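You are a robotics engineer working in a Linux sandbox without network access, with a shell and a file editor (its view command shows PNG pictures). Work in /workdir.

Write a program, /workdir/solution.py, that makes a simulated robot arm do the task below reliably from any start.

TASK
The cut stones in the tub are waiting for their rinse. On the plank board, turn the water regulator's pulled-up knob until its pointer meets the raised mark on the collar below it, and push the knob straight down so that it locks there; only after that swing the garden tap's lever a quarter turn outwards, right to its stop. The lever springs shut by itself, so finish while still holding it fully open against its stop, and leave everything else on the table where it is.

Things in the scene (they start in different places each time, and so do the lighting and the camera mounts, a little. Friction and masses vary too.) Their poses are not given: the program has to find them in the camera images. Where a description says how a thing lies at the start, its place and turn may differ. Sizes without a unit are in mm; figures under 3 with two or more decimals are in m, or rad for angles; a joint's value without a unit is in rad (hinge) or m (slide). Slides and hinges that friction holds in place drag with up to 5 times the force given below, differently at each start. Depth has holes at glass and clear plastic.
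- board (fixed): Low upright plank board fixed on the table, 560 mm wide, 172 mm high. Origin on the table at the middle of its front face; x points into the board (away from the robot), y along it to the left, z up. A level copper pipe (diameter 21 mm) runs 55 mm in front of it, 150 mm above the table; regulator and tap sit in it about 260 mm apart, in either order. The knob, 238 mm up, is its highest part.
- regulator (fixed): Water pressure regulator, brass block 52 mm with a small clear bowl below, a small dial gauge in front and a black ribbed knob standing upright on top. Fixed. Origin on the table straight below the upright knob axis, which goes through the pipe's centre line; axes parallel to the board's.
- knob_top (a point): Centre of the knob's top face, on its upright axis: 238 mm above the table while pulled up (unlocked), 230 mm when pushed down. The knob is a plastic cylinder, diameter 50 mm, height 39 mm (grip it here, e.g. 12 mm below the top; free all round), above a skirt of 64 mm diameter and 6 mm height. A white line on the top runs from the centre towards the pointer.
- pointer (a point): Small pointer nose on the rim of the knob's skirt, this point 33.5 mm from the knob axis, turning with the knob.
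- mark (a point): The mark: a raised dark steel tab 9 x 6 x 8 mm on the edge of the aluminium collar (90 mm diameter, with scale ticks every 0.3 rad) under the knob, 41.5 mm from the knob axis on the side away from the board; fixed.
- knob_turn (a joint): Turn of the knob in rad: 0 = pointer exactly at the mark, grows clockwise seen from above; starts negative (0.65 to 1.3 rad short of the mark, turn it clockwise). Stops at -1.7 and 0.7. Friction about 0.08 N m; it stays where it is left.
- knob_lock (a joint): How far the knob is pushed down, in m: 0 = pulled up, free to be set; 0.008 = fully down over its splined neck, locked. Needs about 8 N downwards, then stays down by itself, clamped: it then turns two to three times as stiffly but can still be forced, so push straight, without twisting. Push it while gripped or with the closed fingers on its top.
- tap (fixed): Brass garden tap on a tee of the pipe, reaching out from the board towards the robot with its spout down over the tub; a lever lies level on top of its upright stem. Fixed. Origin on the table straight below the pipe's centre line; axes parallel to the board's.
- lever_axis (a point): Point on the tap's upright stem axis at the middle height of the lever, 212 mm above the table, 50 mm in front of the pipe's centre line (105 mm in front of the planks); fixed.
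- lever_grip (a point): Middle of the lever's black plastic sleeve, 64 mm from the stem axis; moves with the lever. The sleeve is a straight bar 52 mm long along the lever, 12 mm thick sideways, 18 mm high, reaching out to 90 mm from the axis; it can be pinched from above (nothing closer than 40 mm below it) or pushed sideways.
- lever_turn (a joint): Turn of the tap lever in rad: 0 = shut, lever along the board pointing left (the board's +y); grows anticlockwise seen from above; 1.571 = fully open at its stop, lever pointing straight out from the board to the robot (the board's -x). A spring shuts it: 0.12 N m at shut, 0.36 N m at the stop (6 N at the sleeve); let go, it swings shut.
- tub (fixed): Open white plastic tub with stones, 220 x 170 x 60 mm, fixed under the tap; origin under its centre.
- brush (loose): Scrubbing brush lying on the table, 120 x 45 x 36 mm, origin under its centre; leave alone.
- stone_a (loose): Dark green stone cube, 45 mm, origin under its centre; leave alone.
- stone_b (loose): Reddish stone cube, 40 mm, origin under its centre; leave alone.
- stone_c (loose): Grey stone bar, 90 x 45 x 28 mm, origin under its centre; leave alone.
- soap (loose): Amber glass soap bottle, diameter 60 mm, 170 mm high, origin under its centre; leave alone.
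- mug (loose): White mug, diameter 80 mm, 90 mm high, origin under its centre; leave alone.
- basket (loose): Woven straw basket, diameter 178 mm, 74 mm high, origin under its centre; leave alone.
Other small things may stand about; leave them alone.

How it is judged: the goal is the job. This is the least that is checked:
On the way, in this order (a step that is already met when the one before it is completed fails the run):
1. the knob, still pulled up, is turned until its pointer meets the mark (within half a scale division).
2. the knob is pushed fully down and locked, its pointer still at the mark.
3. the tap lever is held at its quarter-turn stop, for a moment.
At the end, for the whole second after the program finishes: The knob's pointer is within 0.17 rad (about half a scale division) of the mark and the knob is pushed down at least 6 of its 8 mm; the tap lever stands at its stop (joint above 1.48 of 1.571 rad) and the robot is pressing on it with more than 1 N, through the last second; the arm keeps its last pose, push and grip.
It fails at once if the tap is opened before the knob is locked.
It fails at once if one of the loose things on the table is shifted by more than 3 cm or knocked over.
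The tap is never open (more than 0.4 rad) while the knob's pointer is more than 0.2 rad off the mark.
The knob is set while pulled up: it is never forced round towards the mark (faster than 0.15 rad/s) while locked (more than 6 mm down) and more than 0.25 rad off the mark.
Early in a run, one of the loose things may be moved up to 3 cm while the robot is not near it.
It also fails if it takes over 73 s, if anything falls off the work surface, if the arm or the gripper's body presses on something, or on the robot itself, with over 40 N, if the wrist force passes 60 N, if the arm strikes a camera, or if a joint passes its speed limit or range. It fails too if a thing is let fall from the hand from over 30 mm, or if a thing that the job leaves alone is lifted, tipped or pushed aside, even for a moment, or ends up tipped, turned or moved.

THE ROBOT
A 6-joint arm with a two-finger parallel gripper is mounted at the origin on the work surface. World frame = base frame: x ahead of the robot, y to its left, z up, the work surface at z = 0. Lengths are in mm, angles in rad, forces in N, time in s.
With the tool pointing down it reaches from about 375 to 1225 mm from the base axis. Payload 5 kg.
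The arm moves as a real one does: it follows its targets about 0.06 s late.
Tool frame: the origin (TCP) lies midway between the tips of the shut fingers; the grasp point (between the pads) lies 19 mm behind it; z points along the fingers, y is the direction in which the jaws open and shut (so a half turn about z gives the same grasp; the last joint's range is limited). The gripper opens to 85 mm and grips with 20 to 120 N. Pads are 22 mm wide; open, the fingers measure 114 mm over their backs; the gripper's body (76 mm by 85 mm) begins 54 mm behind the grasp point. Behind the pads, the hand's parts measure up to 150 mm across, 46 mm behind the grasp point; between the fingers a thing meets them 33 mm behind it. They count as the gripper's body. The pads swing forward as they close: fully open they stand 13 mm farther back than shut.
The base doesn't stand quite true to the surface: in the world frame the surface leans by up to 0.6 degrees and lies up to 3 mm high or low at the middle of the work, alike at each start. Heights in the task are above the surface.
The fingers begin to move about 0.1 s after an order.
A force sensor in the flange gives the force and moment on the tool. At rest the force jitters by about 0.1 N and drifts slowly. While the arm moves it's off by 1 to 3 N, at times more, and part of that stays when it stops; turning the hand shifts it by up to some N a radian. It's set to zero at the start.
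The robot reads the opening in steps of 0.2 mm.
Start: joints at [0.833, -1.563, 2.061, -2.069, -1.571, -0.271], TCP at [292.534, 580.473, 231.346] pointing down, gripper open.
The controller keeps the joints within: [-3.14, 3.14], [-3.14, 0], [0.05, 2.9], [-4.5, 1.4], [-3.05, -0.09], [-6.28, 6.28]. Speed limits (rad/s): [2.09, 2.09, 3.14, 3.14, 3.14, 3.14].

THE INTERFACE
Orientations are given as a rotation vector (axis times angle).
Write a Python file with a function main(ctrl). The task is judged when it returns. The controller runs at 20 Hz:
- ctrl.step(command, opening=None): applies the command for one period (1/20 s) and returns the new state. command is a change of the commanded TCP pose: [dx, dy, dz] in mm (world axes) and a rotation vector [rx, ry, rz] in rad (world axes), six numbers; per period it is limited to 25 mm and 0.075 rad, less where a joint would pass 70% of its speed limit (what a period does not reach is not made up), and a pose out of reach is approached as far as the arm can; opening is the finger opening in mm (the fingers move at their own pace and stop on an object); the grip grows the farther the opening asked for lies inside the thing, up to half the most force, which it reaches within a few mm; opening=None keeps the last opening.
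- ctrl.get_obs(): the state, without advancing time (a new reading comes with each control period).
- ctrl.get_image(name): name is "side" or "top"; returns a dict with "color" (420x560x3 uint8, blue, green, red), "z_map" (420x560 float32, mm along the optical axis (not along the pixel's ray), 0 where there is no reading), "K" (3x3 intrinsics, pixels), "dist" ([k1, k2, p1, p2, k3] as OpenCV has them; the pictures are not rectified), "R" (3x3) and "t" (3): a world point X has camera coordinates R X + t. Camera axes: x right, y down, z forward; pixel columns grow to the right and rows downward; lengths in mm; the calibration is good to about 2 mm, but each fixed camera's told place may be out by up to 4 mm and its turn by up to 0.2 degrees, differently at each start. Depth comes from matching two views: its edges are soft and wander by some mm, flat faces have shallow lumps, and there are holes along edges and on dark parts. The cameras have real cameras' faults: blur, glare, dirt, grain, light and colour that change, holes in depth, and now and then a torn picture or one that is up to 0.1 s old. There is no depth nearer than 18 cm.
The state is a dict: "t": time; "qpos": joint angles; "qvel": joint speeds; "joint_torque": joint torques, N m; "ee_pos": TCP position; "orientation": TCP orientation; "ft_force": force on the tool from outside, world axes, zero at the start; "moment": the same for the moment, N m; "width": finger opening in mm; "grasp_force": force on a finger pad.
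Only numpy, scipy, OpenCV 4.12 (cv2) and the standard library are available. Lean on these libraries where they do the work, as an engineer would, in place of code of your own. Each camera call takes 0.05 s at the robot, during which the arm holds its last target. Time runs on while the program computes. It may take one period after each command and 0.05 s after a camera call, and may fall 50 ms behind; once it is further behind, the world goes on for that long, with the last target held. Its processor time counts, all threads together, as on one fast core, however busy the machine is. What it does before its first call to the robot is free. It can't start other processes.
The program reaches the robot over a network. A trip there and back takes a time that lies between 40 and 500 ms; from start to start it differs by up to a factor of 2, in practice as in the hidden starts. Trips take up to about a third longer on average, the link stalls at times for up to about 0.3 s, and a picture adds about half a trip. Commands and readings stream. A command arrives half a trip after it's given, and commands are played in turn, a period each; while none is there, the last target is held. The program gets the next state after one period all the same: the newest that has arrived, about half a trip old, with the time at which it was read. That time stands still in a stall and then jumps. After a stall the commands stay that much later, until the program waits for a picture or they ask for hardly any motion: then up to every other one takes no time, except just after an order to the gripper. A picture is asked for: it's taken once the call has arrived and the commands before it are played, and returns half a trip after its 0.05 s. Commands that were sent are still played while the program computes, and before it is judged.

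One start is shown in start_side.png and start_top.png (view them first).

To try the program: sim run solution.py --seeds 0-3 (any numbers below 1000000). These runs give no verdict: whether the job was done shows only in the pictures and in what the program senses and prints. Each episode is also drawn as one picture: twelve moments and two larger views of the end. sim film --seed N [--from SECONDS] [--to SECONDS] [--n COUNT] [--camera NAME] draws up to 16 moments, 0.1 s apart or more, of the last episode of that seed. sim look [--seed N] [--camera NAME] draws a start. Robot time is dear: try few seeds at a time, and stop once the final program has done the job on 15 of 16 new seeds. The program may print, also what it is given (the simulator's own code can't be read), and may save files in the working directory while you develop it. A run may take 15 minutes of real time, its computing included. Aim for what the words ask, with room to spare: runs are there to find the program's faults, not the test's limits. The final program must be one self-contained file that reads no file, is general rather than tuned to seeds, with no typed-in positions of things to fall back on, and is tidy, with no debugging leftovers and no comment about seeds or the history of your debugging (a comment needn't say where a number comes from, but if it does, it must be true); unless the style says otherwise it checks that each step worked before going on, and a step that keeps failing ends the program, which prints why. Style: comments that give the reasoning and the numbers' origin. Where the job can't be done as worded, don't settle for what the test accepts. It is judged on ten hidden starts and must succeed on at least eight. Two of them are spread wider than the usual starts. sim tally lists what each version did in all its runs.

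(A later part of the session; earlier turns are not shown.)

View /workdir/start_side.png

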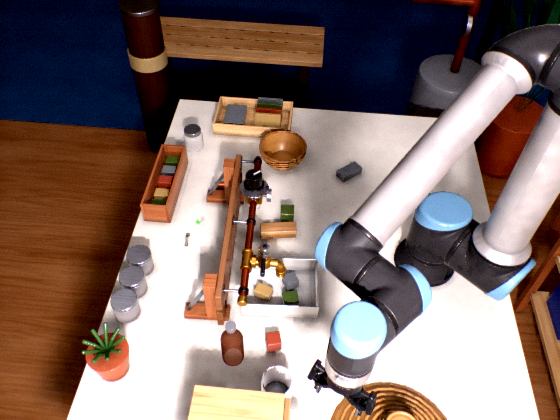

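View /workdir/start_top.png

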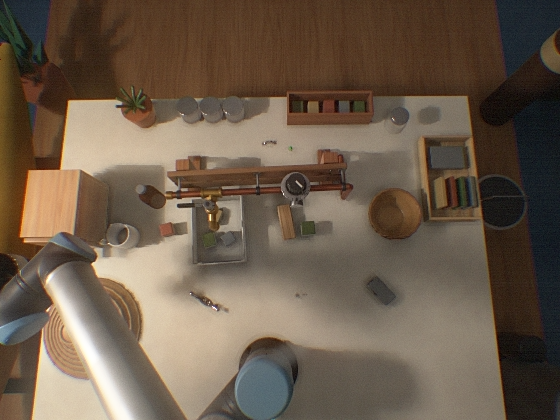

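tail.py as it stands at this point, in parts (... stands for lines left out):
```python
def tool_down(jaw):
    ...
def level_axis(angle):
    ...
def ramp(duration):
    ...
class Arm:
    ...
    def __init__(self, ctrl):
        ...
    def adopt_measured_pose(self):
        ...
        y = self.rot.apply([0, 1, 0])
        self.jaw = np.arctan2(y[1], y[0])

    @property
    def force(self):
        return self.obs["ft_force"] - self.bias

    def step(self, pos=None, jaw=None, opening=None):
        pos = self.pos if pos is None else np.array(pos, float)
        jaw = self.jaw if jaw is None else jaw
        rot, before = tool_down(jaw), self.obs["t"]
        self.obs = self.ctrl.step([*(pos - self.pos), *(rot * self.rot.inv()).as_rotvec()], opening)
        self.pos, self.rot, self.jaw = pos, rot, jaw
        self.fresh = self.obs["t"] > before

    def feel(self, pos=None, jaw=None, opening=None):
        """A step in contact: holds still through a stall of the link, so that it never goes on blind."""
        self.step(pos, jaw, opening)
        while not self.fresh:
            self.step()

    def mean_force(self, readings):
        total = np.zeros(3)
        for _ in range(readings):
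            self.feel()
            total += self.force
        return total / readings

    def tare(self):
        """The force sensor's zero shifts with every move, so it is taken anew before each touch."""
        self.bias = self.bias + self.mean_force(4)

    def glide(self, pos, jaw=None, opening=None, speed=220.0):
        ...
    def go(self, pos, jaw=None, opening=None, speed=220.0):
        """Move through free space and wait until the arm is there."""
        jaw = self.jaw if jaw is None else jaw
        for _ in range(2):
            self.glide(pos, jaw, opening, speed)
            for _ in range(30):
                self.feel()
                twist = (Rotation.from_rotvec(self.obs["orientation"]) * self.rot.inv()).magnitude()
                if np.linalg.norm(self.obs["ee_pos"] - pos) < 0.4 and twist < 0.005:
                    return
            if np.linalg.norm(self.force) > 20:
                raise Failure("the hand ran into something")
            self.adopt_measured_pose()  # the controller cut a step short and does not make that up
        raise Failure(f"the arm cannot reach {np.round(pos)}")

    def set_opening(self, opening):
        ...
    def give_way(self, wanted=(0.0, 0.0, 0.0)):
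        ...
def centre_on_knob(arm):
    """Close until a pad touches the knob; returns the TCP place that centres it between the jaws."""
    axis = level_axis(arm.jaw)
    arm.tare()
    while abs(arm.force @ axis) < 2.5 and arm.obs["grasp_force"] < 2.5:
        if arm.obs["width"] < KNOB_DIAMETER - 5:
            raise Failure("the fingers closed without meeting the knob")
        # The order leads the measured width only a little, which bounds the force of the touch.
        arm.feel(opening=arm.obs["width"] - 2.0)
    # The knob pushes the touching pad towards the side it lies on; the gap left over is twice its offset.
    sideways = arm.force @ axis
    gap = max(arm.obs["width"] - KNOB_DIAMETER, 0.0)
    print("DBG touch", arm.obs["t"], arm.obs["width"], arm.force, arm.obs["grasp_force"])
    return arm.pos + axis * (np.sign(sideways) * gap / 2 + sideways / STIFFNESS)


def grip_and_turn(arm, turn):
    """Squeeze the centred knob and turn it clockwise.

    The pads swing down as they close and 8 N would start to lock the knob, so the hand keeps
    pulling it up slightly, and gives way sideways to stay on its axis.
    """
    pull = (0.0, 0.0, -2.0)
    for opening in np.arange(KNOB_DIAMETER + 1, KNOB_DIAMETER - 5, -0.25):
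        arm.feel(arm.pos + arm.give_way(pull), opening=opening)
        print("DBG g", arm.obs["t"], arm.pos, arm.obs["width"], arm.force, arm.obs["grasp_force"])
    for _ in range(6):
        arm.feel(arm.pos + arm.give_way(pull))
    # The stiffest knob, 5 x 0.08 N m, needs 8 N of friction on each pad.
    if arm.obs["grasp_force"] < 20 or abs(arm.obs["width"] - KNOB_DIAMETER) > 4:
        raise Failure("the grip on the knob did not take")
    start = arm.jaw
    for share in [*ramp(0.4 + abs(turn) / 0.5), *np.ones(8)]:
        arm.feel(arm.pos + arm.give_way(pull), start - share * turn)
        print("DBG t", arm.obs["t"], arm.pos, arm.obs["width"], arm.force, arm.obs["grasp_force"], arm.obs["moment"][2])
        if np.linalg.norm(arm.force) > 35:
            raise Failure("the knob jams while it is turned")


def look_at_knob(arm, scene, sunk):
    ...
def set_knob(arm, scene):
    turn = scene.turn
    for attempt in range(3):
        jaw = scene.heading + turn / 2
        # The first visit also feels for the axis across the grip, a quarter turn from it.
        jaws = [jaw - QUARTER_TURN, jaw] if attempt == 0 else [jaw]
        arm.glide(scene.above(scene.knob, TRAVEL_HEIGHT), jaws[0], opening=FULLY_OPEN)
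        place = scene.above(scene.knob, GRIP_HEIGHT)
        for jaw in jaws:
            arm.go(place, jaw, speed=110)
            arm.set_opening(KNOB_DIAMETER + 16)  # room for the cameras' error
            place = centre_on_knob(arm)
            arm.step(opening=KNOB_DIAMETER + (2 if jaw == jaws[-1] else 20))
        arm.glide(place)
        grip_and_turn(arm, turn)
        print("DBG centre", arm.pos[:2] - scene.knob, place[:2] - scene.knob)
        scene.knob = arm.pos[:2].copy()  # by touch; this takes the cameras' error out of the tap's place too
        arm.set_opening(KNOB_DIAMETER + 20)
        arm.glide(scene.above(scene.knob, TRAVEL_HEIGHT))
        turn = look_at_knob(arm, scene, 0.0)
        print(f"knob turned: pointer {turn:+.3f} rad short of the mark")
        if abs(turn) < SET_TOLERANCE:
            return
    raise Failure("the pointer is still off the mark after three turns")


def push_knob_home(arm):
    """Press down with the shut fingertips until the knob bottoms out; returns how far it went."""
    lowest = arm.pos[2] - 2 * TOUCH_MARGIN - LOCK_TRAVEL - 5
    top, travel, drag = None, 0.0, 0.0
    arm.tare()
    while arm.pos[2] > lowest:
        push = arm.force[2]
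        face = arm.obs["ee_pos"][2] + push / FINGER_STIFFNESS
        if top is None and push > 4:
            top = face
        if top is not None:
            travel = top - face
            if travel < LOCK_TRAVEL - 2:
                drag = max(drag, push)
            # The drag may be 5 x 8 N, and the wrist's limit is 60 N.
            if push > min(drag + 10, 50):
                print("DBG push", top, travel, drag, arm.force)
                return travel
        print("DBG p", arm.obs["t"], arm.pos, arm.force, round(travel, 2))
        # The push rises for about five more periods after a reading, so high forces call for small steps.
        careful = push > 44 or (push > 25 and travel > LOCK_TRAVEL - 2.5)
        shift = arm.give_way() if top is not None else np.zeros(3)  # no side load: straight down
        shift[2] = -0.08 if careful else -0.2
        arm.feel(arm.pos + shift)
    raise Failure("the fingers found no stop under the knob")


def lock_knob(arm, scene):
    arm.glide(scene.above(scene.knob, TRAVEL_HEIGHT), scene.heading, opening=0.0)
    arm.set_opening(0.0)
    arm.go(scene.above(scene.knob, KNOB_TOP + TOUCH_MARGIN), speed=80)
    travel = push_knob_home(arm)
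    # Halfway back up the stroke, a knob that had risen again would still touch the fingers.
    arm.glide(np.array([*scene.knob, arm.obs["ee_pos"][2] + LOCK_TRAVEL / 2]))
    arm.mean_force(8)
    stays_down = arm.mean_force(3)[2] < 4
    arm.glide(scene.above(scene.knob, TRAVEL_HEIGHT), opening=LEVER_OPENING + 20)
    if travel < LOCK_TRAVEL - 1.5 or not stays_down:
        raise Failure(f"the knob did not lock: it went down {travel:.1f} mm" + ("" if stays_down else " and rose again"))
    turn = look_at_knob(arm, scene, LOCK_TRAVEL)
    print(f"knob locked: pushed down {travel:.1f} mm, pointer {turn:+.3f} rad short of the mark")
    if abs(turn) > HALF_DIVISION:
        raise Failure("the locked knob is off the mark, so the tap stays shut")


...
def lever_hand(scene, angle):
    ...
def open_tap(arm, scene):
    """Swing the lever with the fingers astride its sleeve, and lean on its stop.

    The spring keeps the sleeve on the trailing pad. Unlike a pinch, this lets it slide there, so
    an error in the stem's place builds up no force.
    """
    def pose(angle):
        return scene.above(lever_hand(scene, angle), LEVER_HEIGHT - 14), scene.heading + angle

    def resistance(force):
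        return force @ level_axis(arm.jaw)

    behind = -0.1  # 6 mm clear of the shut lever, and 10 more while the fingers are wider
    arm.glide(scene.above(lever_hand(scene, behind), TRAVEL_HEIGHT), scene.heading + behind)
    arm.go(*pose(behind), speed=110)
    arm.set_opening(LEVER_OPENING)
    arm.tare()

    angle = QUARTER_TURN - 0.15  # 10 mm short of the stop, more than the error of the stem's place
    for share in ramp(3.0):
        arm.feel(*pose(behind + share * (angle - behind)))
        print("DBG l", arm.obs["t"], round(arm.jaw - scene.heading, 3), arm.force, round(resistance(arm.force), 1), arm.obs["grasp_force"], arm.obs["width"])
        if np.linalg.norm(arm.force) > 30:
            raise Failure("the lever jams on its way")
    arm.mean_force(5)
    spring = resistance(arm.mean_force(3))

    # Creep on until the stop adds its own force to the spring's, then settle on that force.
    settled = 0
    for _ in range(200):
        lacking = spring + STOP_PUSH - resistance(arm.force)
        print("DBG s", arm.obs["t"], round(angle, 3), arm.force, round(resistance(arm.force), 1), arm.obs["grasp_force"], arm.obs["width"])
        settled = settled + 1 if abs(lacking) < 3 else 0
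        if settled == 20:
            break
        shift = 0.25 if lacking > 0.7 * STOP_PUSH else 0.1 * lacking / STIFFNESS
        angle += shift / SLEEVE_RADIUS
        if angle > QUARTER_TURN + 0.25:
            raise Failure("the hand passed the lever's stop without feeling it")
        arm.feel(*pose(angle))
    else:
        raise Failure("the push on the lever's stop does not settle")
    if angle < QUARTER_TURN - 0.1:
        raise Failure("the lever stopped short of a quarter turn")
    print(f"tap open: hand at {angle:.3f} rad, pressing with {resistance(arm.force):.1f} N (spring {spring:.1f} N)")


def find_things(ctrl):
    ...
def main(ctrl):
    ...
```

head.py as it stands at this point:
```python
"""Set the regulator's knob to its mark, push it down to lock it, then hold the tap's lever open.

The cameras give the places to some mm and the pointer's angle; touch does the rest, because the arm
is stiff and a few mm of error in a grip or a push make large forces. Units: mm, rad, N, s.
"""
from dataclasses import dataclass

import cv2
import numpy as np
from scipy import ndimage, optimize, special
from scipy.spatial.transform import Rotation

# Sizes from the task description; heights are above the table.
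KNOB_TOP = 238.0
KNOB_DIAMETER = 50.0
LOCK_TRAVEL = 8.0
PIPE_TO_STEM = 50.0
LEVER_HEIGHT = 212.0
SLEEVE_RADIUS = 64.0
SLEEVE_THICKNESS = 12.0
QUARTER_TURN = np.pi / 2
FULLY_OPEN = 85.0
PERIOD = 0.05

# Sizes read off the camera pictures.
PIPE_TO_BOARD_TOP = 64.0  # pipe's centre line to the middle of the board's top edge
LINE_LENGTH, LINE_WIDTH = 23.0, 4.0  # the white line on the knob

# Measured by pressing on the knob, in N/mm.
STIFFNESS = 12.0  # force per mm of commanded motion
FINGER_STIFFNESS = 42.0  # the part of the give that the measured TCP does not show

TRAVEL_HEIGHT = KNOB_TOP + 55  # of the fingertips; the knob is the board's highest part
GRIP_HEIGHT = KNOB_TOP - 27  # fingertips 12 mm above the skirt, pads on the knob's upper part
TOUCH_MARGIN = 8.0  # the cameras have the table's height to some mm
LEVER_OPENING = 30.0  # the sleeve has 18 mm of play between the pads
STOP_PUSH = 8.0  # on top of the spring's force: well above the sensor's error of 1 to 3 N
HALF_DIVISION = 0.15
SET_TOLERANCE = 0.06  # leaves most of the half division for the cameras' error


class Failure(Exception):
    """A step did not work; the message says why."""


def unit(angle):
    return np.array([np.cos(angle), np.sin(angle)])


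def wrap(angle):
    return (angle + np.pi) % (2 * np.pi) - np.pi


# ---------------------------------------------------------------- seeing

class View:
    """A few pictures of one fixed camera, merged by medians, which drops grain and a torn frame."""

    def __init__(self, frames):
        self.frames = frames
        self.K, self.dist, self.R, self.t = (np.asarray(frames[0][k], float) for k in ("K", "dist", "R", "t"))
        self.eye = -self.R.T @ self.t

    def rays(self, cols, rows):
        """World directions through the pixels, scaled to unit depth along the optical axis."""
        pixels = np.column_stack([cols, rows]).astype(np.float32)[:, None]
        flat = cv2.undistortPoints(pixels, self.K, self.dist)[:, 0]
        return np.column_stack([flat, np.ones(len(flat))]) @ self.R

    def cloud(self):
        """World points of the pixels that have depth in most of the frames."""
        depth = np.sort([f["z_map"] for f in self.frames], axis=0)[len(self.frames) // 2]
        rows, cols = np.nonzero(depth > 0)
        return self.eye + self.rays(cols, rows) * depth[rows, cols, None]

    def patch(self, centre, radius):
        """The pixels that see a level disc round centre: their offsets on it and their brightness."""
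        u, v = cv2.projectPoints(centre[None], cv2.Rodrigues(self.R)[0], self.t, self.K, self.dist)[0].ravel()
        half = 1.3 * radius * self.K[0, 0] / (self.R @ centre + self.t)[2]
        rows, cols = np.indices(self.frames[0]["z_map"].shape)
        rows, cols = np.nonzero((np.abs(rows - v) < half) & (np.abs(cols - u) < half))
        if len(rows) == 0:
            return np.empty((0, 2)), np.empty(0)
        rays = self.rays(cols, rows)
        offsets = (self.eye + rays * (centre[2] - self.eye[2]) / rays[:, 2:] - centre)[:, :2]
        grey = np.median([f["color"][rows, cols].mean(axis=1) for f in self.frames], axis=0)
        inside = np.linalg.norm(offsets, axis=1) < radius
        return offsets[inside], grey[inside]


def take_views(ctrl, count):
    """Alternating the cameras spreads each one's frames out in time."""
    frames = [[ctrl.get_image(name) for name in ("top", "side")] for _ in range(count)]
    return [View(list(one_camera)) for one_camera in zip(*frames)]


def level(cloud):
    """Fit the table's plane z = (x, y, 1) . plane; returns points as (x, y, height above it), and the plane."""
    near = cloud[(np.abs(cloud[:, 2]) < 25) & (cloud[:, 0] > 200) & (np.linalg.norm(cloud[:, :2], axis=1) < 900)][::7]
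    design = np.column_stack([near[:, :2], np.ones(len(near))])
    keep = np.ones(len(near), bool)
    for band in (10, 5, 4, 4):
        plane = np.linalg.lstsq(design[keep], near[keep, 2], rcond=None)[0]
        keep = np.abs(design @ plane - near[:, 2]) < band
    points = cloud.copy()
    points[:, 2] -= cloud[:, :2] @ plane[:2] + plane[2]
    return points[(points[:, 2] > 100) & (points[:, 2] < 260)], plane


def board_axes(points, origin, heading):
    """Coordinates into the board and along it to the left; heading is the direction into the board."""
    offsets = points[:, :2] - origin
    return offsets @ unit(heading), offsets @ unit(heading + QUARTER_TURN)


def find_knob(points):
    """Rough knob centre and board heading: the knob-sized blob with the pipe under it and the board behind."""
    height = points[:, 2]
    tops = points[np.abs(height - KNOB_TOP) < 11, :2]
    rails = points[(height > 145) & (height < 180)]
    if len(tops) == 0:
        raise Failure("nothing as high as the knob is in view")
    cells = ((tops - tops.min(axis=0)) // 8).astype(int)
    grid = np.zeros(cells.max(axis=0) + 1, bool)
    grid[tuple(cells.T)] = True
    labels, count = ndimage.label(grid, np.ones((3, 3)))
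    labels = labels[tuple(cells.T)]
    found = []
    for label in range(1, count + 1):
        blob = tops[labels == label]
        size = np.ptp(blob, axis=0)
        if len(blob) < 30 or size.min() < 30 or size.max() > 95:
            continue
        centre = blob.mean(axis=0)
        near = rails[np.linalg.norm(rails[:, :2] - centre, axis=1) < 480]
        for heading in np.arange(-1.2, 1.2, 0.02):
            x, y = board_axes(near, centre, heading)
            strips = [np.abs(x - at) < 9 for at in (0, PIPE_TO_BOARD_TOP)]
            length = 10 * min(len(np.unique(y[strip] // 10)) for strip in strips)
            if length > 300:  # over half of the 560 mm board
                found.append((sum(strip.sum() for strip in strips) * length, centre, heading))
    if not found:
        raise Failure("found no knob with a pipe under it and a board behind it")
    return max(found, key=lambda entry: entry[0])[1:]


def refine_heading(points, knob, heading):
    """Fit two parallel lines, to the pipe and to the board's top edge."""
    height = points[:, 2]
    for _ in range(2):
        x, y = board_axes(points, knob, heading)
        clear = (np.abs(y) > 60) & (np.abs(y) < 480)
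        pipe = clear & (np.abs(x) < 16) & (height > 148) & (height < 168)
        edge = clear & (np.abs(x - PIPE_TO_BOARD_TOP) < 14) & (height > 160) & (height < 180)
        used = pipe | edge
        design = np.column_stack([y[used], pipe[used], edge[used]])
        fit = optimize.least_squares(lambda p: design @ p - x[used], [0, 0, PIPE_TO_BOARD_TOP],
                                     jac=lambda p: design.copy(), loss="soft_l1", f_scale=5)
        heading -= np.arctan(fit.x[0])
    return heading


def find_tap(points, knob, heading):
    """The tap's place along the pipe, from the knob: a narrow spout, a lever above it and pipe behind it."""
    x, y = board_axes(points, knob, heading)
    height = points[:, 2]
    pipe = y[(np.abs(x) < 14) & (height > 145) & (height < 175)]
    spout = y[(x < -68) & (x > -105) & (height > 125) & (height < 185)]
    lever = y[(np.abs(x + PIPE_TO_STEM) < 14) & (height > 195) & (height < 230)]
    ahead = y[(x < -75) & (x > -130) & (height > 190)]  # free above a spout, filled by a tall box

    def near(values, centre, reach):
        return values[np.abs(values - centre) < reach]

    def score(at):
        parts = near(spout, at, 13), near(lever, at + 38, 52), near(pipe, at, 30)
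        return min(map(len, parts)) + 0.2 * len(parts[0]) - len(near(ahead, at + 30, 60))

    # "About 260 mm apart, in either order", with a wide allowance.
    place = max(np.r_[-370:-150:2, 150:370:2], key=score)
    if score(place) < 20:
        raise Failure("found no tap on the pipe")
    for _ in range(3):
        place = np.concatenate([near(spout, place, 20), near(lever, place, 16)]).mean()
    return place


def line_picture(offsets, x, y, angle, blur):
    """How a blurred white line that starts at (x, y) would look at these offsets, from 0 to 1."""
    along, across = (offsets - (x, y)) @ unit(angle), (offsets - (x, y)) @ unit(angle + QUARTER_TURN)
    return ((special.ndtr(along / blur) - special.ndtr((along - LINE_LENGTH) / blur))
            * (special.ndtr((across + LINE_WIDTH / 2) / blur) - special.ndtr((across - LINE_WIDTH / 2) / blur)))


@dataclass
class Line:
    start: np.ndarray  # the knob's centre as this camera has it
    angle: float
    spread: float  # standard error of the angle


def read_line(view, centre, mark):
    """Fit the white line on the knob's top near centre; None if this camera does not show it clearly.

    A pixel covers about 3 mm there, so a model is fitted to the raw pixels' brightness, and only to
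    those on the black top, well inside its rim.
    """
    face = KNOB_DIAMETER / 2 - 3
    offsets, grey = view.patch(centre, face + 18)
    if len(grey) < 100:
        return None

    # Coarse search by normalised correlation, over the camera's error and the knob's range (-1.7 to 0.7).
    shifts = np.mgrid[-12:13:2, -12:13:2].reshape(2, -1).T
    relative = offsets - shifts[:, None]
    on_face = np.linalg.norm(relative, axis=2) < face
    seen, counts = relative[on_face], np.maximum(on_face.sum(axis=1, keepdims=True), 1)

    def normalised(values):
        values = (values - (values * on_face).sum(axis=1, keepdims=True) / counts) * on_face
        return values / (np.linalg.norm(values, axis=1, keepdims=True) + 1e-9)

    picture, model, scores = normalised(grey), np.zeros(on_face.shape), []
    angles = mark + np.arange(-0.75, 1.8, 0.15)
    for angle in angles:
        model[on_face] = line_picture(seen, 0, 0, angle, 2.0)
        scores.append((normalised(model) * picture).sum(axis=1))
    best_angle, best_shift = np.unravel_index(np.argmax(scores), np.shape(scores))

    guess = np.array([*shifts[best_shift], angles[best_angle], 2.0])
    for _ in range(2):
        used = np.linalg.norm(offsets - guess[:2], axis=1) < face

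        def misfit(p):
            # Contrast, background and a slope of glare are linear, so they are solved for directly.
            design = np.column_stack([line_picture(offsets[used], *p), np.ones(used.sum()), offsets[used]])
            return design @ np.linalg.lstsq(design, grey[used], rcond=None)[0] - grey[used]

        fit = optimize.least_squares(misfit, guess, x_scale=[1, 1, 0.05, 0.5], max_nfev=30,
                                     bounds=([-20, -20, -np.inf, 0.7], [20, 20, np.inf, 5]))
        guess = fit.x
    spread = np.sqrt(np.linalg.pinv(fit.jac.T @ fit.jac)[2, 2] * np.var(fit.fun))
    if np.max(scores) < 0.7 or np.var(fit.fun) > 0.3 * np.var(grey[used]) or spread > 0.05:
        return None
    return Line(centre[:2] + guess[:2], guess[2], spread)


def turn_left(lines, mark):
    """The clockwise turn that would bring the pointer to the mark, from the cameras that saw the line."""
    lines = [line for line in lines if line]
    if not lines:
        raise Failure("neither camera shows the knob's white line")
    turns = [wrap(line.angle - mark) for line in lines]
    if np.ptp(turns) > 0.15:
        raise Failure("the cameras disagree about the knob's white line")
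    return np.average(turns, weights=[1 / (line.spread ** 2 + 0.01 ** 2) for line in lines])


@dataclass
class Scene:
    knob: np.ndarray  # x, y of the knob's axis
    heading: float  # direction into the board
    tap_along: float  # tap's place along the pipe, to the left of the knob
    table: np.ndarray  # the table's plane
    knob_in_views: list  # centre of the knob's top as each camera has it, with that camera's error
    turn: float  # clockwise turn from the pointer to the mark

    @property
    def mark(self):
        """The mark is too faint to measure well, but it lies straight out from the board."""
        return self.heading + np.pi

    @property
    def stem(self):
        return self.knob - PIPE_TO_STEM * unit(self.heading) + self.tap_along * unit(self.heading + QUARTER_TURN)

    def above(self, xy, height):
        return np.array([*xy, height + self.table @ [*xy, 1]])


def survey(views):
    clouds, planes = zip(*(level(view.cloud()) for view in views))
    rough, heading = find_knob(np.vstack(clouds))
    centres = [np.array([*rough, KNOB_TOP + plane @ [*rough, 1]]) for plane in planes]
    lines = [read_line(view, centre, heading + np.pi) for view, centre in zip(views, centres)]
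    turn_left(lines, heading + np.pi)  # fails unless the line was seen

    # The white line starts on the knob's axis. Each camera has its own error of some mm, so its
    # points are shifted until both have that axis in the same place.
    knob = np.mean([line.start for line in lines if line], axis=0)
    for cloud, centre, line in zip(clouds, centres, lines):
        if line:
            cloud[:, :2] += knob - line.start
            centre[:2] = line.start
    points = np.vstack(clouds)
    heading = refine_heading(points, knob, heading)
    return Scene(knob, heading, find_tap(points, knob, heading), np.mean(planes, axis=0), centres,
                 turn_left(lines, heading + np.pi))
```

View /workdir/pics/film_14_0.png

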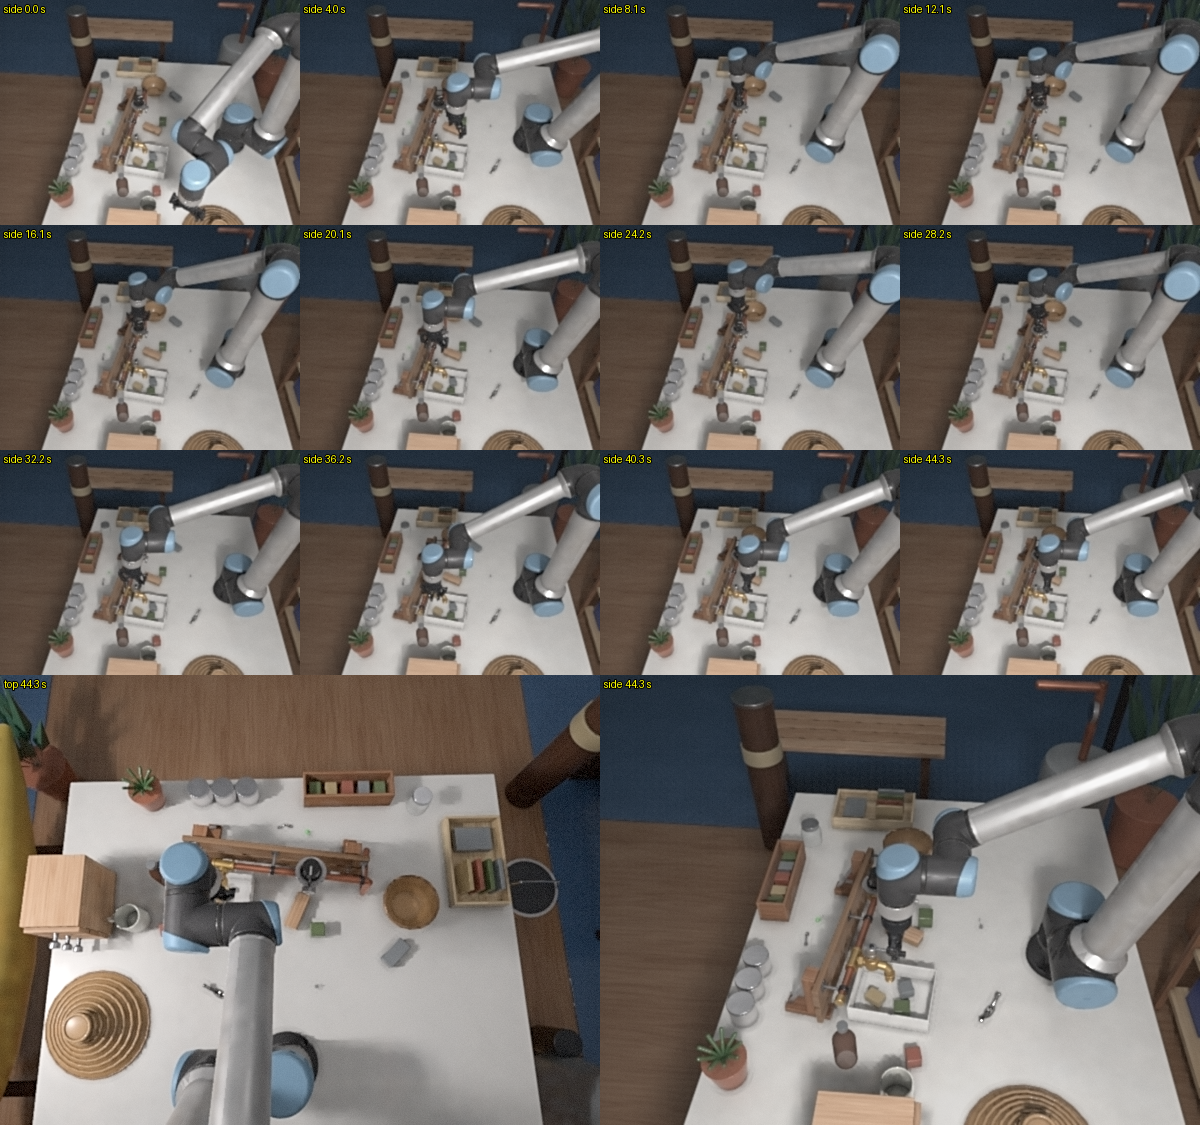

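```bash
cd /workdir; python3 - <<'E'
import re
s=open('tail.py').read()
s=re.sub(r'\n +print\("DBG [gtpls]",.*','',s)
def rep(a,b):
    global s
    assert s.count(a)==1,a
    s=s.replace(a,b)
rep('''    def step(self, pos''','''    @property
    def pad_load(self):
        """The load on both pads together. Unlike the wrist's reading, it keeps its zero as the hand turns."""
        return 2 * self.obs["grasp_force"]

    def step(self, pos''')
rep('''    axis = level_axis(arm.jaw)
    arm.tare()
    while abs(arm.force @ axis) < 2.5 and arm.obs["grasp_force"] < 2.5:''','''    axis, start, start_width = level_axis(arm.jaw), arm.pos, arm.obs["width"]
    arm.tare()
    while arm.pad_load < 3:''')
rep('''        arm.feel(opening=arm.obs["width"] - 2.0)
''','''        # The hand rises as the pads swing down, or the touching pad would drag the knob down.
        opening = arm.obs["width"] - 2.0
        arm.feel(start + (0, 0, PAD_SWING * (start_width - opening)), opening=opening)
''')
rep("return arm.pos + axis *","return start + axis *")
rep('''    The pads swing down as they close and 8 N would start to lock the knob, so the hand keeps
    pulling it up slightly, and gives way sideways to stay on its axis.
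''','''    8 N downwards would start to lock the knob, so while squeezing the hand settles on a slight
    pull upwards, and gives way sideways onto the knob's axis. During the turn it keeps that
    place: the wrist's zero then shifts by too much to steer by.
''')
rep('''    for share in [*ramp(0.4 + abs(turn) / 0.5), *np.ones(8)]:
        arm.feel(arm.pos + arm.give_way(pull), start - share * turn)
        if np.linalg.norm(arm.force) > 35:
            raise Failure("the knob jams while it is turned")
''','''    for share in [*ramp(0.4 + abs(turn) / 0.5), *np.ones(6)]:
        arm.feel(jaw=start - share * turn)
        if np.linalg.norm(arm.force) > JAM_FORCE:
            raise Failure("the knob jams while it is turned")
    print("DBG turned", arm.obs["t"], arm.force, arm.obs["moment"], arm.obs["width"])
''')
rep('''    for _ in range(6):
        arm.feel(arm.pos + arm.give_way(pull))''','''    for _ in range(10):
        arm.feel(arm.pos + arm.give_way(pull))''')
rep('''            arm.set_opening(KNOB_DIAMETER + 16)  # room for the cameras' error
            place = centre_on_knob(arm)
            arm.step(opening=KNOB_DIAMETER + (2 if jaw == jaws[-1] else 20))
        arm.glide(place)
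''','''            arm.set_opening(KNOB_CLEAR)
            place = centre_on_knob(arm)
            arm.set_opening(arm.obs["width"] + 3 if jaw == jaws[-1] else KNOB_CLEAR)
        arm.go(place)
''')
rep('''    pull = (0.0, 0.0, -2.0)
''','''    pull = (0.0, 0.0, -2.0)
    arm.set_opening(KNOB_DIAMETER + 1.5)
''')
rep("arm.set_opening(KNOB_DIAMETER + 20)","arm.set_opening(KNOB_CLEAR)")
rep('''        if top is None and push > 4:
            top = face
        if top is not None:
''','''        if push < 3:
            top = None
        else:
            top = face if top is None else top
''')
rep('''    arm.mean_force(8)
    stays_down = arm.mean_force(3)[2] < 4
''','''    arm.pause(10)
    stays_down = arm.pad_load < 2
''')
rep('''    def mean_force(self, readings):
        total = np.zeros(3)
        for _ in range(readings):
            self.feel()
            total += self.force
        return total / readings
''','''    def pause(self, count):
        """Hold still for count new readings, and return them."""
        readings = []
        for _ in range(count):
            self.feel()
            readings.append(self.obs)
        return readings
''')
rep("self.bias = self.bias + self.mean_force(4)",'self.bias = np.mean([obs["ft_force"] for obs in self.pause(4)], axis=0)')
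rep('''    def resistance(force):
        return force @ level_axis(arm.jaw)

''','')
rep("np.linalg.norm(arm.force) > 30","np.linalg.norm(arm.force) > JAM_FORCE")
rep("np.linalg.norm(self.force) > 20","np.linalg.norm(self.force) > JAM_FORCE")
rep('''    arm.mean_force(5)
    spring = resistance(arm.mean_force(3))
''','''    arm.pause(6)
    spring = arm.pad_load
    if spring < 2:  # the spring gives over 5 N here
        raise Failure("the lever did not come along with the fingers")
''')
rep("spring + STOP_PUSH - resistance(arm.force)","spring + STOP_PUSH - arm.pad_load")
rep("{resistance(arm.force):.1f}","{arm.pad_load:.1f}")
open('tail.py','w').write(s)
s=open('head.py').read()
rep('''does not show
''','''does not show
''')
rep('''TOUCH_MARGIN =''','''KNOB_CLEAR = KNOB_DIAMETER + 20  # an opening with 10 mm a side for the cameras' error
PAD_SWING = 0.25  # mm down per mm of closing at wide openings; the mean over the whole stroke is 13/85
JAM_FORCE = 40.0  # above the sensor's drift in a quarter turn of the hand (about 12 N), below the 60 N limit
TOUCH_MARGIN =''')
rep("# on top of the spring's force: well above the sensor's error of 1 to 3 N","# on top of the spring's 6 N, so that the stop is plain to feel")
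open('head.py','w').write(s)
E
cat head.py tail.py > dev.py; sim run dev.py --seeds 1,5,9,11
```

```text
seed 1: ran (44.34 s, 0.17 s of it while the program computed)
  peaks (forces smoothed over 0.04 s; joint_speed as a share of its limit): {'wrist_N': 25.73, 'joint_speed': 0.42}
  printed:
    knob at [ 573. -158.], tap's stem at [477. 103.], 0.97 rad to turn
    DBG touch 8.1333 60.120000000000005 [ 2.77 -3.44  0.03] 2.1769429743289948
    DBG touch 13.2333 50.760000000000005 [-4.23 -2.59  3.44] 2.3986418545246124
    DBG turned 18.5833 [ 4.09 -5.73 -4.17] [-0.04 -1.73  0.12] 48.42
    DBG centre [ 2.7  -4.78] [ 2.7  -4.77]
    DBG line (array([ 0.85, -0.5 ]), np.float64(-0.0033682809943833547), np.float64(0.005581812364745618))
    DBG line (array([ 0.27, -2.03]), np.float64(0.006230996359662733), np.float64(0.025360559839934804))
    knob turned: pointer -0.002 rad short of the mark
    DBG push 238.47136882295675 8.013643209049178 10.006917642531581 [-4.15  3.09 20.02]
    DBG line (array([ 0.64, -0.57]), np.float64(-0.009572133358296764), np.float64(0.005336775545741815))
    DBG line (array([-0.7 , -1.86]), np.float64(0.01797523358611741), np.float64(0.016620095443852092))
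    knob locked: pushed down 8.0 mm, pointer -0.003 rad short of the mark
    tap open: hand at 1.570 rad, pressing with 14.5 N (spring 5.7 N)
seed 5: ran (42.09 s, 0.34 s of it while the program computed)
  peaks (forces smoothed over 0.04 s; joint_speed as a share of its limit): {'wrist_N': 30.16, 'joint_speed': 0.46}
  printed:
    knob at [588. 284.], tap's stem at [540.  48.], 0.99 rad to turn
    DBG touch 7.3417 54.36000000000001 [ 1.57 -5.96  1.7 ] 2.901282012462616
    DBG touch 12.2417 53.28 [-5.41 -2.93  4.8 ] 3.0129631608724594
    DBG turned 17.6417 [ 4.49  3.43 -2.46] [ 0.36 -0.7   0.36] 48.42
    DBG centre [-0.53 -3.39] [-0.59 -3.39]
    DBG line (array([ 0.12, -1.06]), np.float64(-0.030517250512284377), np.float64(0.0039499067809412045))
    DBG line (array([-0.47, -1.77]), np.float64(-0.010295714043721205), np.float64(0.01881709105286833))
    knob turned: pointer -0.026 rad short of the mark
    DBG push 240.6850222483219 8.007224295376403 12.419579453458828 [-5.48 -1.32 24.2 ]
    DBG line (array([ 0.2 , -0.95]), np.float64(-0.009361993825893755), np.float64(0.006633340714683067))
    DBG line (array([-0.24, -1.93]), np.float64(-0.030922716083055857), np.float64(0.01864771418788808))
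    knob locked: pushed down 8.0 mm, pointer -0.015 rad short of the mark
    tap open: hand at 1.603 rad, pressing with 12.8 N (spring 4.3 N)
seed 9: ran (41.67 s, 0.3 s of it while the program computed)
  peaks (forces smoothed over 0.04 s; joint_speed as a share of its limit): {'wrist_N': 29.91, 'joint_speed': 0.42}
  printed:
    knob at [499. 167.], tap's stem at [ 547. -111.], 0.81 rad to turn
    DBG touch 8.1917 49.5 [ 2.48 -2.96 -4.09] 16.5115687251091
    DBG touch 12.1417 61.02 [-2.82 -2.64  2.74] 1.8041471019387245
    DBG turned 17.3417 [ 3.04 -1.01 -2.15] [ 0.46 -0.39  0.08] 48.6
    DBG centre [-3.91 -4.17] [-4.03 -4.23]
    DBG line (array([ 0.53, -0.81]), np.float64(-0.005943217057700956), np.float64(0.009661618903248237))
    DBG line (array([ 0.45, -1.29]), np.float64(0.004559041292561794), np.float64(0.008928289632464202))
    knob turned: pointer -0.001 rad short of the mark
    DBG push 240.1238096330143 7.983434326685796 12.066600076024045 [-5.36  0.37 23.46]
    DBG line (array([ 0.86, -0.77]), np.float64(-0.01071622939436212), np.float64(0.009992514052473764))
    DBG line (array([ 0.24, -1.16]), np.float64(-0.004660203462042212), np.float64(0.009963003886235326))
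    knob locked: pushed down 8.0 mm, pointer -0.008 rad short of the mark
    tap open: hand at 1.635 rad, pressing with 13.3 N (spring 4.8 N)
seed 11: ran (42.67 s, 0.31 s of it while the program computed)
  peaks (forces smoothed over 0.04 s; joint_speed as a share of its limit): {'wrist_N': 28.49, 'joint_speed': 0.42}
  printed:
    knob at [613. 237.], tap's stem at [494. -13.], 0.85 rad to turn
    DBG touch 7.6417 52.74 [-0.63 -6.14  2.74] 2.7871551364660263
    DBG touch 13.0417 49.14 [ 3.29  0.33 -3.07] 22.06936687231064
    DBG turned 18.0417 [-0.39  0.19 -1.41] [ 0.18 -0.27  0.14] 48.42
    DBG centre [ 0.74 -1.8 ] [ 0.57 -1.8 ]
    DBG line (array([ 0.57, -0.86]), np.float64(0.02001939586121848), np.float64(0.008401552950915079))
    DBG line (array([-0.25, -0.93]), np.float64(-0.026109532869365903), np.float64(0.00952945471446253))
    knob turned: pointer -0.002 rad short of the mark
    DBG push 240.41283318589652 7.988601629905958 12.360238143322603 [-5.13 -0.61 23.59]
    DBG line (array([ 0.08, -0.93]), np.float64(0.002531315332407136), np.float64(0.007457682884921654))
    DBG line (array([-0.01, -0.79]), np.float64(-0.024621623571966733), np.float64(0.007550661807236817))
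    knob locked: pushed down 8.0 mm, pointer -0.011 rad short of the mark
    tap open: hand at 1.602 rad, pressing with 13.1 N (spring 4.5 N)
seed 1 drawn, picture: /workdir/pics/film_18_1.png
seed 5 drawn, picture: /workdir/pics/film_18_5.png
seed 9 drawn, picture: /workdir/pics/film_18_9.png
seed 11 drawn, picture: /workdir/pics/film_18_11.png
4 run
```

```bash
cd /workdir; grep -v DBG dev.py > solution.py; sed -n 1,55p solution.py; sed -n '/- moving/,$p' solution.py; awk 'length>120' solution.py
```

View /workdir/pics/film_18_9.png

```text
"""Set the regulator's knob to its mark, push it down to lock it, then hold the tap's lever open.

The cameras give the places to some mm and the pointer's angle; touch does the rest, because the arm
is stiff and a few mm of error in a grip or a push make large forces. Units: mm, rad, N, s.
"""
from dataclasses import dataclass

import cv2
import numpy as np
from scipy import ndimage, optimize, special
from scipy.spatial.transform import Rotation

# Sizes from the task description; heights are above the table.
KNOB_TOP = 238.0
KNOB_DIAMETER = 50.0
LOCK_TRAVEL = 8.0
PIPE_TO_STEM = 50.0
LEVER_HEIGHT = 212.0
SLEEVE_RADIUS = 64.0
SLEEVE_THICKNESS = 12.0
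QUARTER_TURN = np.pi / 2
FULLY_OPEN = 85.0
PERIOD = 0.05

# Sizes read off the camera pictures.
PIPE_TO_BOARD_TOP = 64.0  # pipe's centre line to the middle of the board's top edge
LINE_LENGTH, LINE_WIDTH = 23.0, 4.0  # the white line on the knob

# Measured by pressing on the knob, in N/mm.
STIFFNESS = 12.0  # force per mm of commanded motion
FINGER_STIFFNESS = 42.0  # the part of the give that the measured TCP does not show

TRAVEL_HEIGHT = KNOB_TOP + 55  # of the fingertips; the knob is the board's highest part
GRIP_HEIGHT = KNOB_TOP - 27  # fingertips 12 mm above the skirt, pads on the knob's upper part
KNOB_CLEAR = KNOB_DIAMETER + 20  # an opening with 10 mm a side for the cameras' error
PAD_SWING = 0.25  # mm down per mm of closing at wide openings; the mean over the whole stroke is 13/85
JAM_FORCE = 40.0  # above the sensor's drift in a quarter turn of the hand (about 12 N), below the 60 N limit
TOUCH_MARGIN = 8.0  # the cameras have the table's height to some mm
LEVER_OPENING = 30.0  # the sleeve has 18 mm of play between the pads
STOP_PUSH = 8.0  # on top of the spring's 6 N, so that the stop is plain to feel
HALF_DIVISION = 0.15
SET_TOLERANCE = 0.06  # leaves most of the half division for the cameras' error


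class Failure(Exception):
    """A step did not work; the message says why."""


def unit(angle):
    return np.array([np.cos(angle), np.sin(angle)])


def wrap(angle):
    return (angle + np.pi) % (2 * np.pi) - np.pi

# ---------------------------------------------------------------- moving

def tool_down(jaw):
    """The tool pointing down, with its jaws opening along the level direction jaw."""
    y, z = level_axis(jaw), np.array([0.0, 0.0, -1.0])
    return Rotation.from_matrix(np.column_stack([np.cross(y, z), y, z]))


def level_axis(angle):
    return np.array([*unit(angle), 0.0])


def ramp(duration):
    """Shares of a move, one per period, that start and end at rest; the top speed is pi/2 of the mean."""
    steps = max(int(np.ceil(duration / PERIOD)), 1)
    return (1 - np.cos(np.pi * np.arange(1, steps + 1) / steps)) / 2


class Arm:
    """Keeps the commanded pose, since the controller takes only changes of it."""

    def __init__(self, ctrl):
        self.ctrl = ctrl
        self.obs = ctrl.get_obs()
        self.fresh = True
        self.bias = np.zeros(3)
        self.adopt_measured_pose()

    def adopt_measured_pose(self):
        self.pos = np.array(self.obs["ee_pos"], float)
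        self.rot = Rotation.from_rotvec(self.obs["orientation"])
        y = self.rot.apply([0, 1, 0])
        self.jaw = np.arctan2(y[1], y[0])

    @property
    def force(self):
        return self.obs["ft_force"] - self.bias

    @property
    def pad_load(self):
        """The load on both pads together. Unlike the wrist's reading, it keeps its zero as the hand turns."""
        return 2 * self.obs["grasp_force"]

    def step(self, pos=None, jaw=None, opening=None):
        pos = self.pos if pos is None else np.array(pos, float)
        jaw = self.jaw if jaw is None else jaw
        rot, before = tool_down(jaw), self.obs["t"]
        self.obs = self.ctrl.step([*(pos - self.pos), *(rot * self.rot.inv()).as_rotvec()], opening)
        self.pos, self.rot, self.jaw = pos, rot, jaw
        self.fresh = self.obs["t"] > before

    def feel(self, pos=None, jaw=None, opening=None):
        """A step in contact: holds still through a stall of the link, so that it never goes on blind."""
        self.step(pos, jaw, opening)
        while not self.fresh:
            self.step()

    def pause(self, count):
        """Hold still for count new readings, and return them."""
        readings = []
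        for _ in range(count):
            self.feel()
            readings.append(self.obs)
        return readings

    def tare(self):
        """The force sensor's zero shifts with every move, so it is taken anew before each touch."""
        self.bias = np.mean([obs["ft_force"] for obs in self.pause(4)], axis=0)

    def glide(self, pos, jaw=None, opening=None, speed=220.0):
        """Send a straight move. Mean speeds of 220 mm/s and 0.85 rad/s peak below the controller's limits."""
        start, start_jaw = self.pos, self.jaw
        jaw = start_jaw if jaw is None else jaw
        for share in ramp(max(np.linalg.norm(pos - start) / speed, abs(jaw - start_jaw) / 0.85, 0.4)):
            self.step(start + share * (pos - start), start_jaw + share * (jaw - start_jaw), opening)
            opening = None

    def go(self, pos, jaw=None, opening=None, speed=220.0):
        """Move through free space and wait until the arm is there."""
        jaw = self.jaw if jaw is None else jaw
        for _ in range(2):
            self.glide(pos, jaw, opening, speed)
            for _ in range(30):
                self.feel()
                twist = (Rotation.from_rotvec(self.obs["orientation"]) * self.rot.inv()).magnitude()
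                if np.linalg.norm(self.obs["ee_pos"] - pos) < 0.4 and twist < 0.005:
                    return
            if np.linalg.norm(self.force) > JAM_FORCE:
                raise Failure("the hand ran into something")
            self.adopt_measured_pose()  # the controller cut a step short and does not make that up
        raise Failure(f"the arm cannot reach {np.round(pos)}")

    def set_opening(self, opening):
        self.step(opening=opening)
        for _ in range(40):
            self.feel()
            if abs(self.obs["width"] - opening) < 1.5:
                return
        raise Failure(f"the fingers did not get to {opening:.0f} mm")

    def give_way(self, wanted=(0.0, 0.0, 0.0)):
        """A shift that eases the force towards the wanted one.

        A tenth of the error per period is stable with the quarter second that an answer takes.
        """
        return np.clip(0.1 * (self.force - wanted) / STIFFNESS, -0.3, 0.3)


# ---------------------------------------------------------------- the knob

def centre_on_knob(arm):
    """Close until a pad touches the knob; returns the TCP place that centres it between the jaws."""
    axis, start, start_width = level_axis(arm.jaw), arm.pos, arm.obs["width"]
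    arm.tare()
    while arm.pad_load < 3:
        if arm.obs["width"] < KNOB_DIAMETER - 5:
            raise Failure("the fingers closed without meeting the knob")
        # The order leads the measured width only a little, which bounds the force of the touch.
        # The hand rises as the pads swing down, or the touching pad would drag the knob down.
        opening = arm.obs["width"] - 2.0
        arm.feel(start + (0, 0, PAD_SWING * (start_width - opening)), opening=opening)
    # The knob pushes the touching pad towards the side it lies on; the gap left over is twice its offset.
    sideways = arm.force @ axis
    gap = max(arm.obs["width"] - KNOB_DIAMETER, 0.0)
    return start + axis * (np.sign(sideways) * gap / 2 + sideways / STIFFNESS)


def grip_and_turn(arm, turn):
    """Squeeze the centred knob and turn it clockwise.

    8 N downwards would start to lock the knob, so while squeezing the hand settles on a slight
    pull upwards, and gives way sideways onto the knob's axis. During the turn it keeps that
    place: the wrist's zero then shifts by too much to steer by.
    """
    pull = (0.0, 0.0, -2.0)
    arm.set_opening(KNOB_DIAMETER + 1.5)
    for opening in np.arange(KNOB_DIAMETER + 1, KNOB_DIAMETER - 5, -0.25):
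        arm.feel(arm.pos + arm.give_way(pull), opening=opening)
    for _ in range(10):
        arm.feel(arm.pos + arm.give_way(pull))
    # The stiffest knob, 5 x 0.08 N m, needs 8 N of friction on each pad.
    if arm.obs["grasp_force"] < 20 or abs(arm.obs["width"] - KNOB_DIAMETER) > 4:
        raise Failure("the grip on the knob did not take")
    start = arm.jaw
    for share in [*ramp(0.4 + abs(turn) / 0.5), *np.ones(6)]:
        arm.feel(jaw=start - share * turn)
        if np.linalg.norm(arm.force) > JAM_FORCE:
            raise Failure("the knob jams while it is turned")


def look_at_knob(arm, scene, sunk):
    """Take the hand aside and measure the turn still left; sunk is how far down the knob should be."""
    # Over the lever is on the way to the tap; far to the right, the arm is clear of both cameras.
    for spot in (lever_hand(scene, 0.0), scene.knob - 380 * unit(scene.heading + QUARTER_TURN)):
        arm.go(scene.above(spot, TRAVEL_HEIGHT), scene.heading)
        lines = []
        for view, centre in zip(take_views(arm.ctrl, 3), scene.knob_in_views):
            line = read_line(view, centre - (0, 0, sunk), scene.mark)
            if line and np.linalg.norm(line.start - centre[:2]) < 8:
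                lines.append(line)
        try:
            return turn_left(lines, scene.mark)
        except Failure as failure:
            reason = failure
    raise reason


def set_knob(arm, scene):
    turn = scene.turn
    for attempt in range(3):
        jaw = scene.heading + turn / 2
        # The first visit also feels for the axis across the grip, a quarter turn from it.
        jaws = [jaw - QUARTER_TURN, jaw] if attempt == 0 else [jaw]
        arm.glide(scene.above(scene.knob, TRAVEL_HEIGHT), jaws[0], opening=FULLY_OPEN)
        place = scene.above(scene.knob, GRIP_HEIGHT)
        for jaw in jaws:
            arm.go(place, jaw, speed=110)
            arm.set_opening(KNOB_CLEAR)
            place = centre_on_knob(arm)
            arm.set_opening(arm.obs["width"] + 3 if jaw == jaws[-1] else KNOB_CLEAR)
        arm.go(place)
        grip_and_turn(arm, turn)
        scene.knob = arm.pos[:2].copy()  # by touch; this takes the cameras' error out of the tap's place too
        arm.set_opening(KNOB_CLEAR)
        arm.glide(scene.above(scene.knob, TRAVEL_HEIGHT))
        turn = look_at_knob(arm, scene, 0.0)
        print(f"knob turned: pointer {turn:+.3f} rad short of the mark")
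        if abs(turn) < SET_TOLERANCE:
            return
    raise Failure("the pointer is still off the mark after three turns")


def push_knob_home(arm):
    """Press down with the shut fingertips until the knob bottoms out; returns how far it went."""
    lowest = arm.pos[2] - 2 * TOUCH_MARGIN - LOCK_TRAVEL - 5
    top, travel, drag = None, 0.0, 0.0
    arm.tare()
    while arm.pos[2] > lowest:
        push = arm.force[2]
        face = arm.obs["ee_pos"][2] + push / FINGER_STIFFNESS
        if push < 3:
            top = None
        else:
            top = face if top is None else top
            travel = top - face
            if travel < LOCK_TRAVEL - 2:
                drag = max(drag, push)
            # The drag may be 5 x 8 N, and the wrist's limit is 60 N.
            if push > min(drag + 10, 50):
                return travel
        # The push rises for about five more periods after a reading, so high forces call for small steps.
        careful = push > 44 or (push > 25 and travel > LOCK_TRAVEL - 2.5)
        shift = arm.give_way() if top is not None else np.zeros(3)  # no side load: straight down
        shift[2] = -0.08 if careful else -0.2
        arm.feel(arm.pos + shift)
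    raise Failure("the fingers found no stop under the knob")


def lock_knob(arm, scene):
    arm.glide(scene.above(scene.knob, TRAVEL_HEIGHT), scene.heading, opening=0.0)
    arm.set_opening(0.0)
    arm.go(scene.above(scene.knob, KNOB_TOP + TOUCH_MARGIN), speed=80)
    travel = push_knob_home(arm)
    # Halfway back up the stroke, a knob that had risen again would still touch the fingers.
    arm.glide(np.array([*scene.knob, arm.obs["ee_pos"][2] + LOCK_TRAVEL / 2]))
    arm.pause(10)
    stays_down = arm.pad_load < 2
    arm.glide(scene.above(scene.knob, TRAVEL_HEIGHT), opening=LEVER_OPENING + 20)
    if travel < LOCK_TRAVEL - 1.5 or not stays_down:
        raise Failure(f"the knob did not lock: it went down {travel:.1f} mm" + ("" if stays_down else " and rose again"))
    turn = look_at_knob(arm, scene, LOCK_TRAVEL)
    print(f"knob locked: pushed down {travel:.1f} mm, pointer {turn:+.3f} rad short of the mark")
    if abs(turn) > HALF_DIVISION:
        raise Failure("the locked knob is off the mark, so the tap stays shut")


# ---------------------------------------------------------------- the tap

def lever_hand(scene, angle):
    """Where the TCP is when the trailing pad lies against the sleeve of the lever at this angle."""
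    along = scene.heading + QUARTER_TURN + angle
    lead = (LEVER_OPENING - SLEEVE_THICKNESS) / 2
    return scene.stem + SLEEVE_RADIUS * unit(along) + lead * unit(along + QUARTER_TURN)


def open_tap(arm, scene):
    """Swing the lever with the fingers astride its sleeve, and lean on its stop.

    The spring keeps the sleeve on the trailing pad. Unlike a pinch, this lets it slide there, so
    an error in the stem's place builds up no force.
    """
    def pose(angle):
        return scene.above(lever_hand(scene, angle), LEVER_HEIGHT - 14), scene.heading + angle

    behind = -0.1  # 6 mm clear of the shut lever, and 10 more while the fingers are wider
    arm.glide(scene.above(lever_hand(scene, behind), TRAVEL_HEIGHT), scene.heading + behind)
    arm.go(*pose(behind), speed=110)
    arm.set_opening(LEVER_OPENING)
    arm.tare()

    angle = QUARTER_TURN - 0.15  # 10 mm short of the stop, more than the error of the stem's place
    for share in ramp(3.0):
        arm.feel(*pose(behind + share * (angle - behind)))
        if np.linalg.norm(arm.force) > JAM_FORCE:
            raise Failure("the lever jams on its way")
    arm.pause(6)
    spring = arm.pad_load
    if spring < 2:  # the spring gives over 5 N here
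        raise Failure("the lever did not come along with the fingers")

    # Creep on until the stop adds its own force to the spring's, then settle on that force.
    settled = 0
    for _ in range(200):
        lacking = spring + STOP_PUSH - arm.pad_load
        settled = settled + 1 if abs(lacking) < 3 else 0
        if settled == 20:
            break
        shift = 0.25 if lacking > 0.7 * STOP_PUSH else 0.1 * lacking / STIFFNESS
        angle += shift / SLEEVE_RADIUS
        if angle > QUARTER_TURN + 0.25:
            raise Failure("the hand passed the lever's stop without feeling it")
        arm.feel(*pose(angle))
    else:
        raise Failure("the push on the lever's stop does not settle")
    if angle < QUARTER_TURN - 0.1:
        raise Failure("the lever stopped short of a quarter turn")
    print(f"tap open: hand at {angle:.3f} rad, pressing with {arm.pad_load:.1f} N (spring {spring:.1f} N)")


def find_things(ctrl):
    for _ in range(3):
        try:
            return survey(take_views(ctrl, 3))
        except Failure as failure:
            reason = failure
    raise reason


def main(ctrl):
    try:
        scene = find_things(ctrl)
        print(f"knob at {np.round(scene.knob)}, tap's stem at {np.round(scene.stem)}, {scene.turn:.2f} rad to turn")
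        arm = Arm(ctrl)
        arm.glide(scene.above(arm.pos[:2], TRAVEL_HEIGHT))
        set_knob(arm, scene)
        lock_knob(arm, scene)
        open_tap(arm, scene)
    except Failure as failure:
        print(f"stopped: {failure}")
        raise Failure(f"the knob did not lock: it went down {travel:.1f} mm" + ("" if stays_down else " and rose again"))
```

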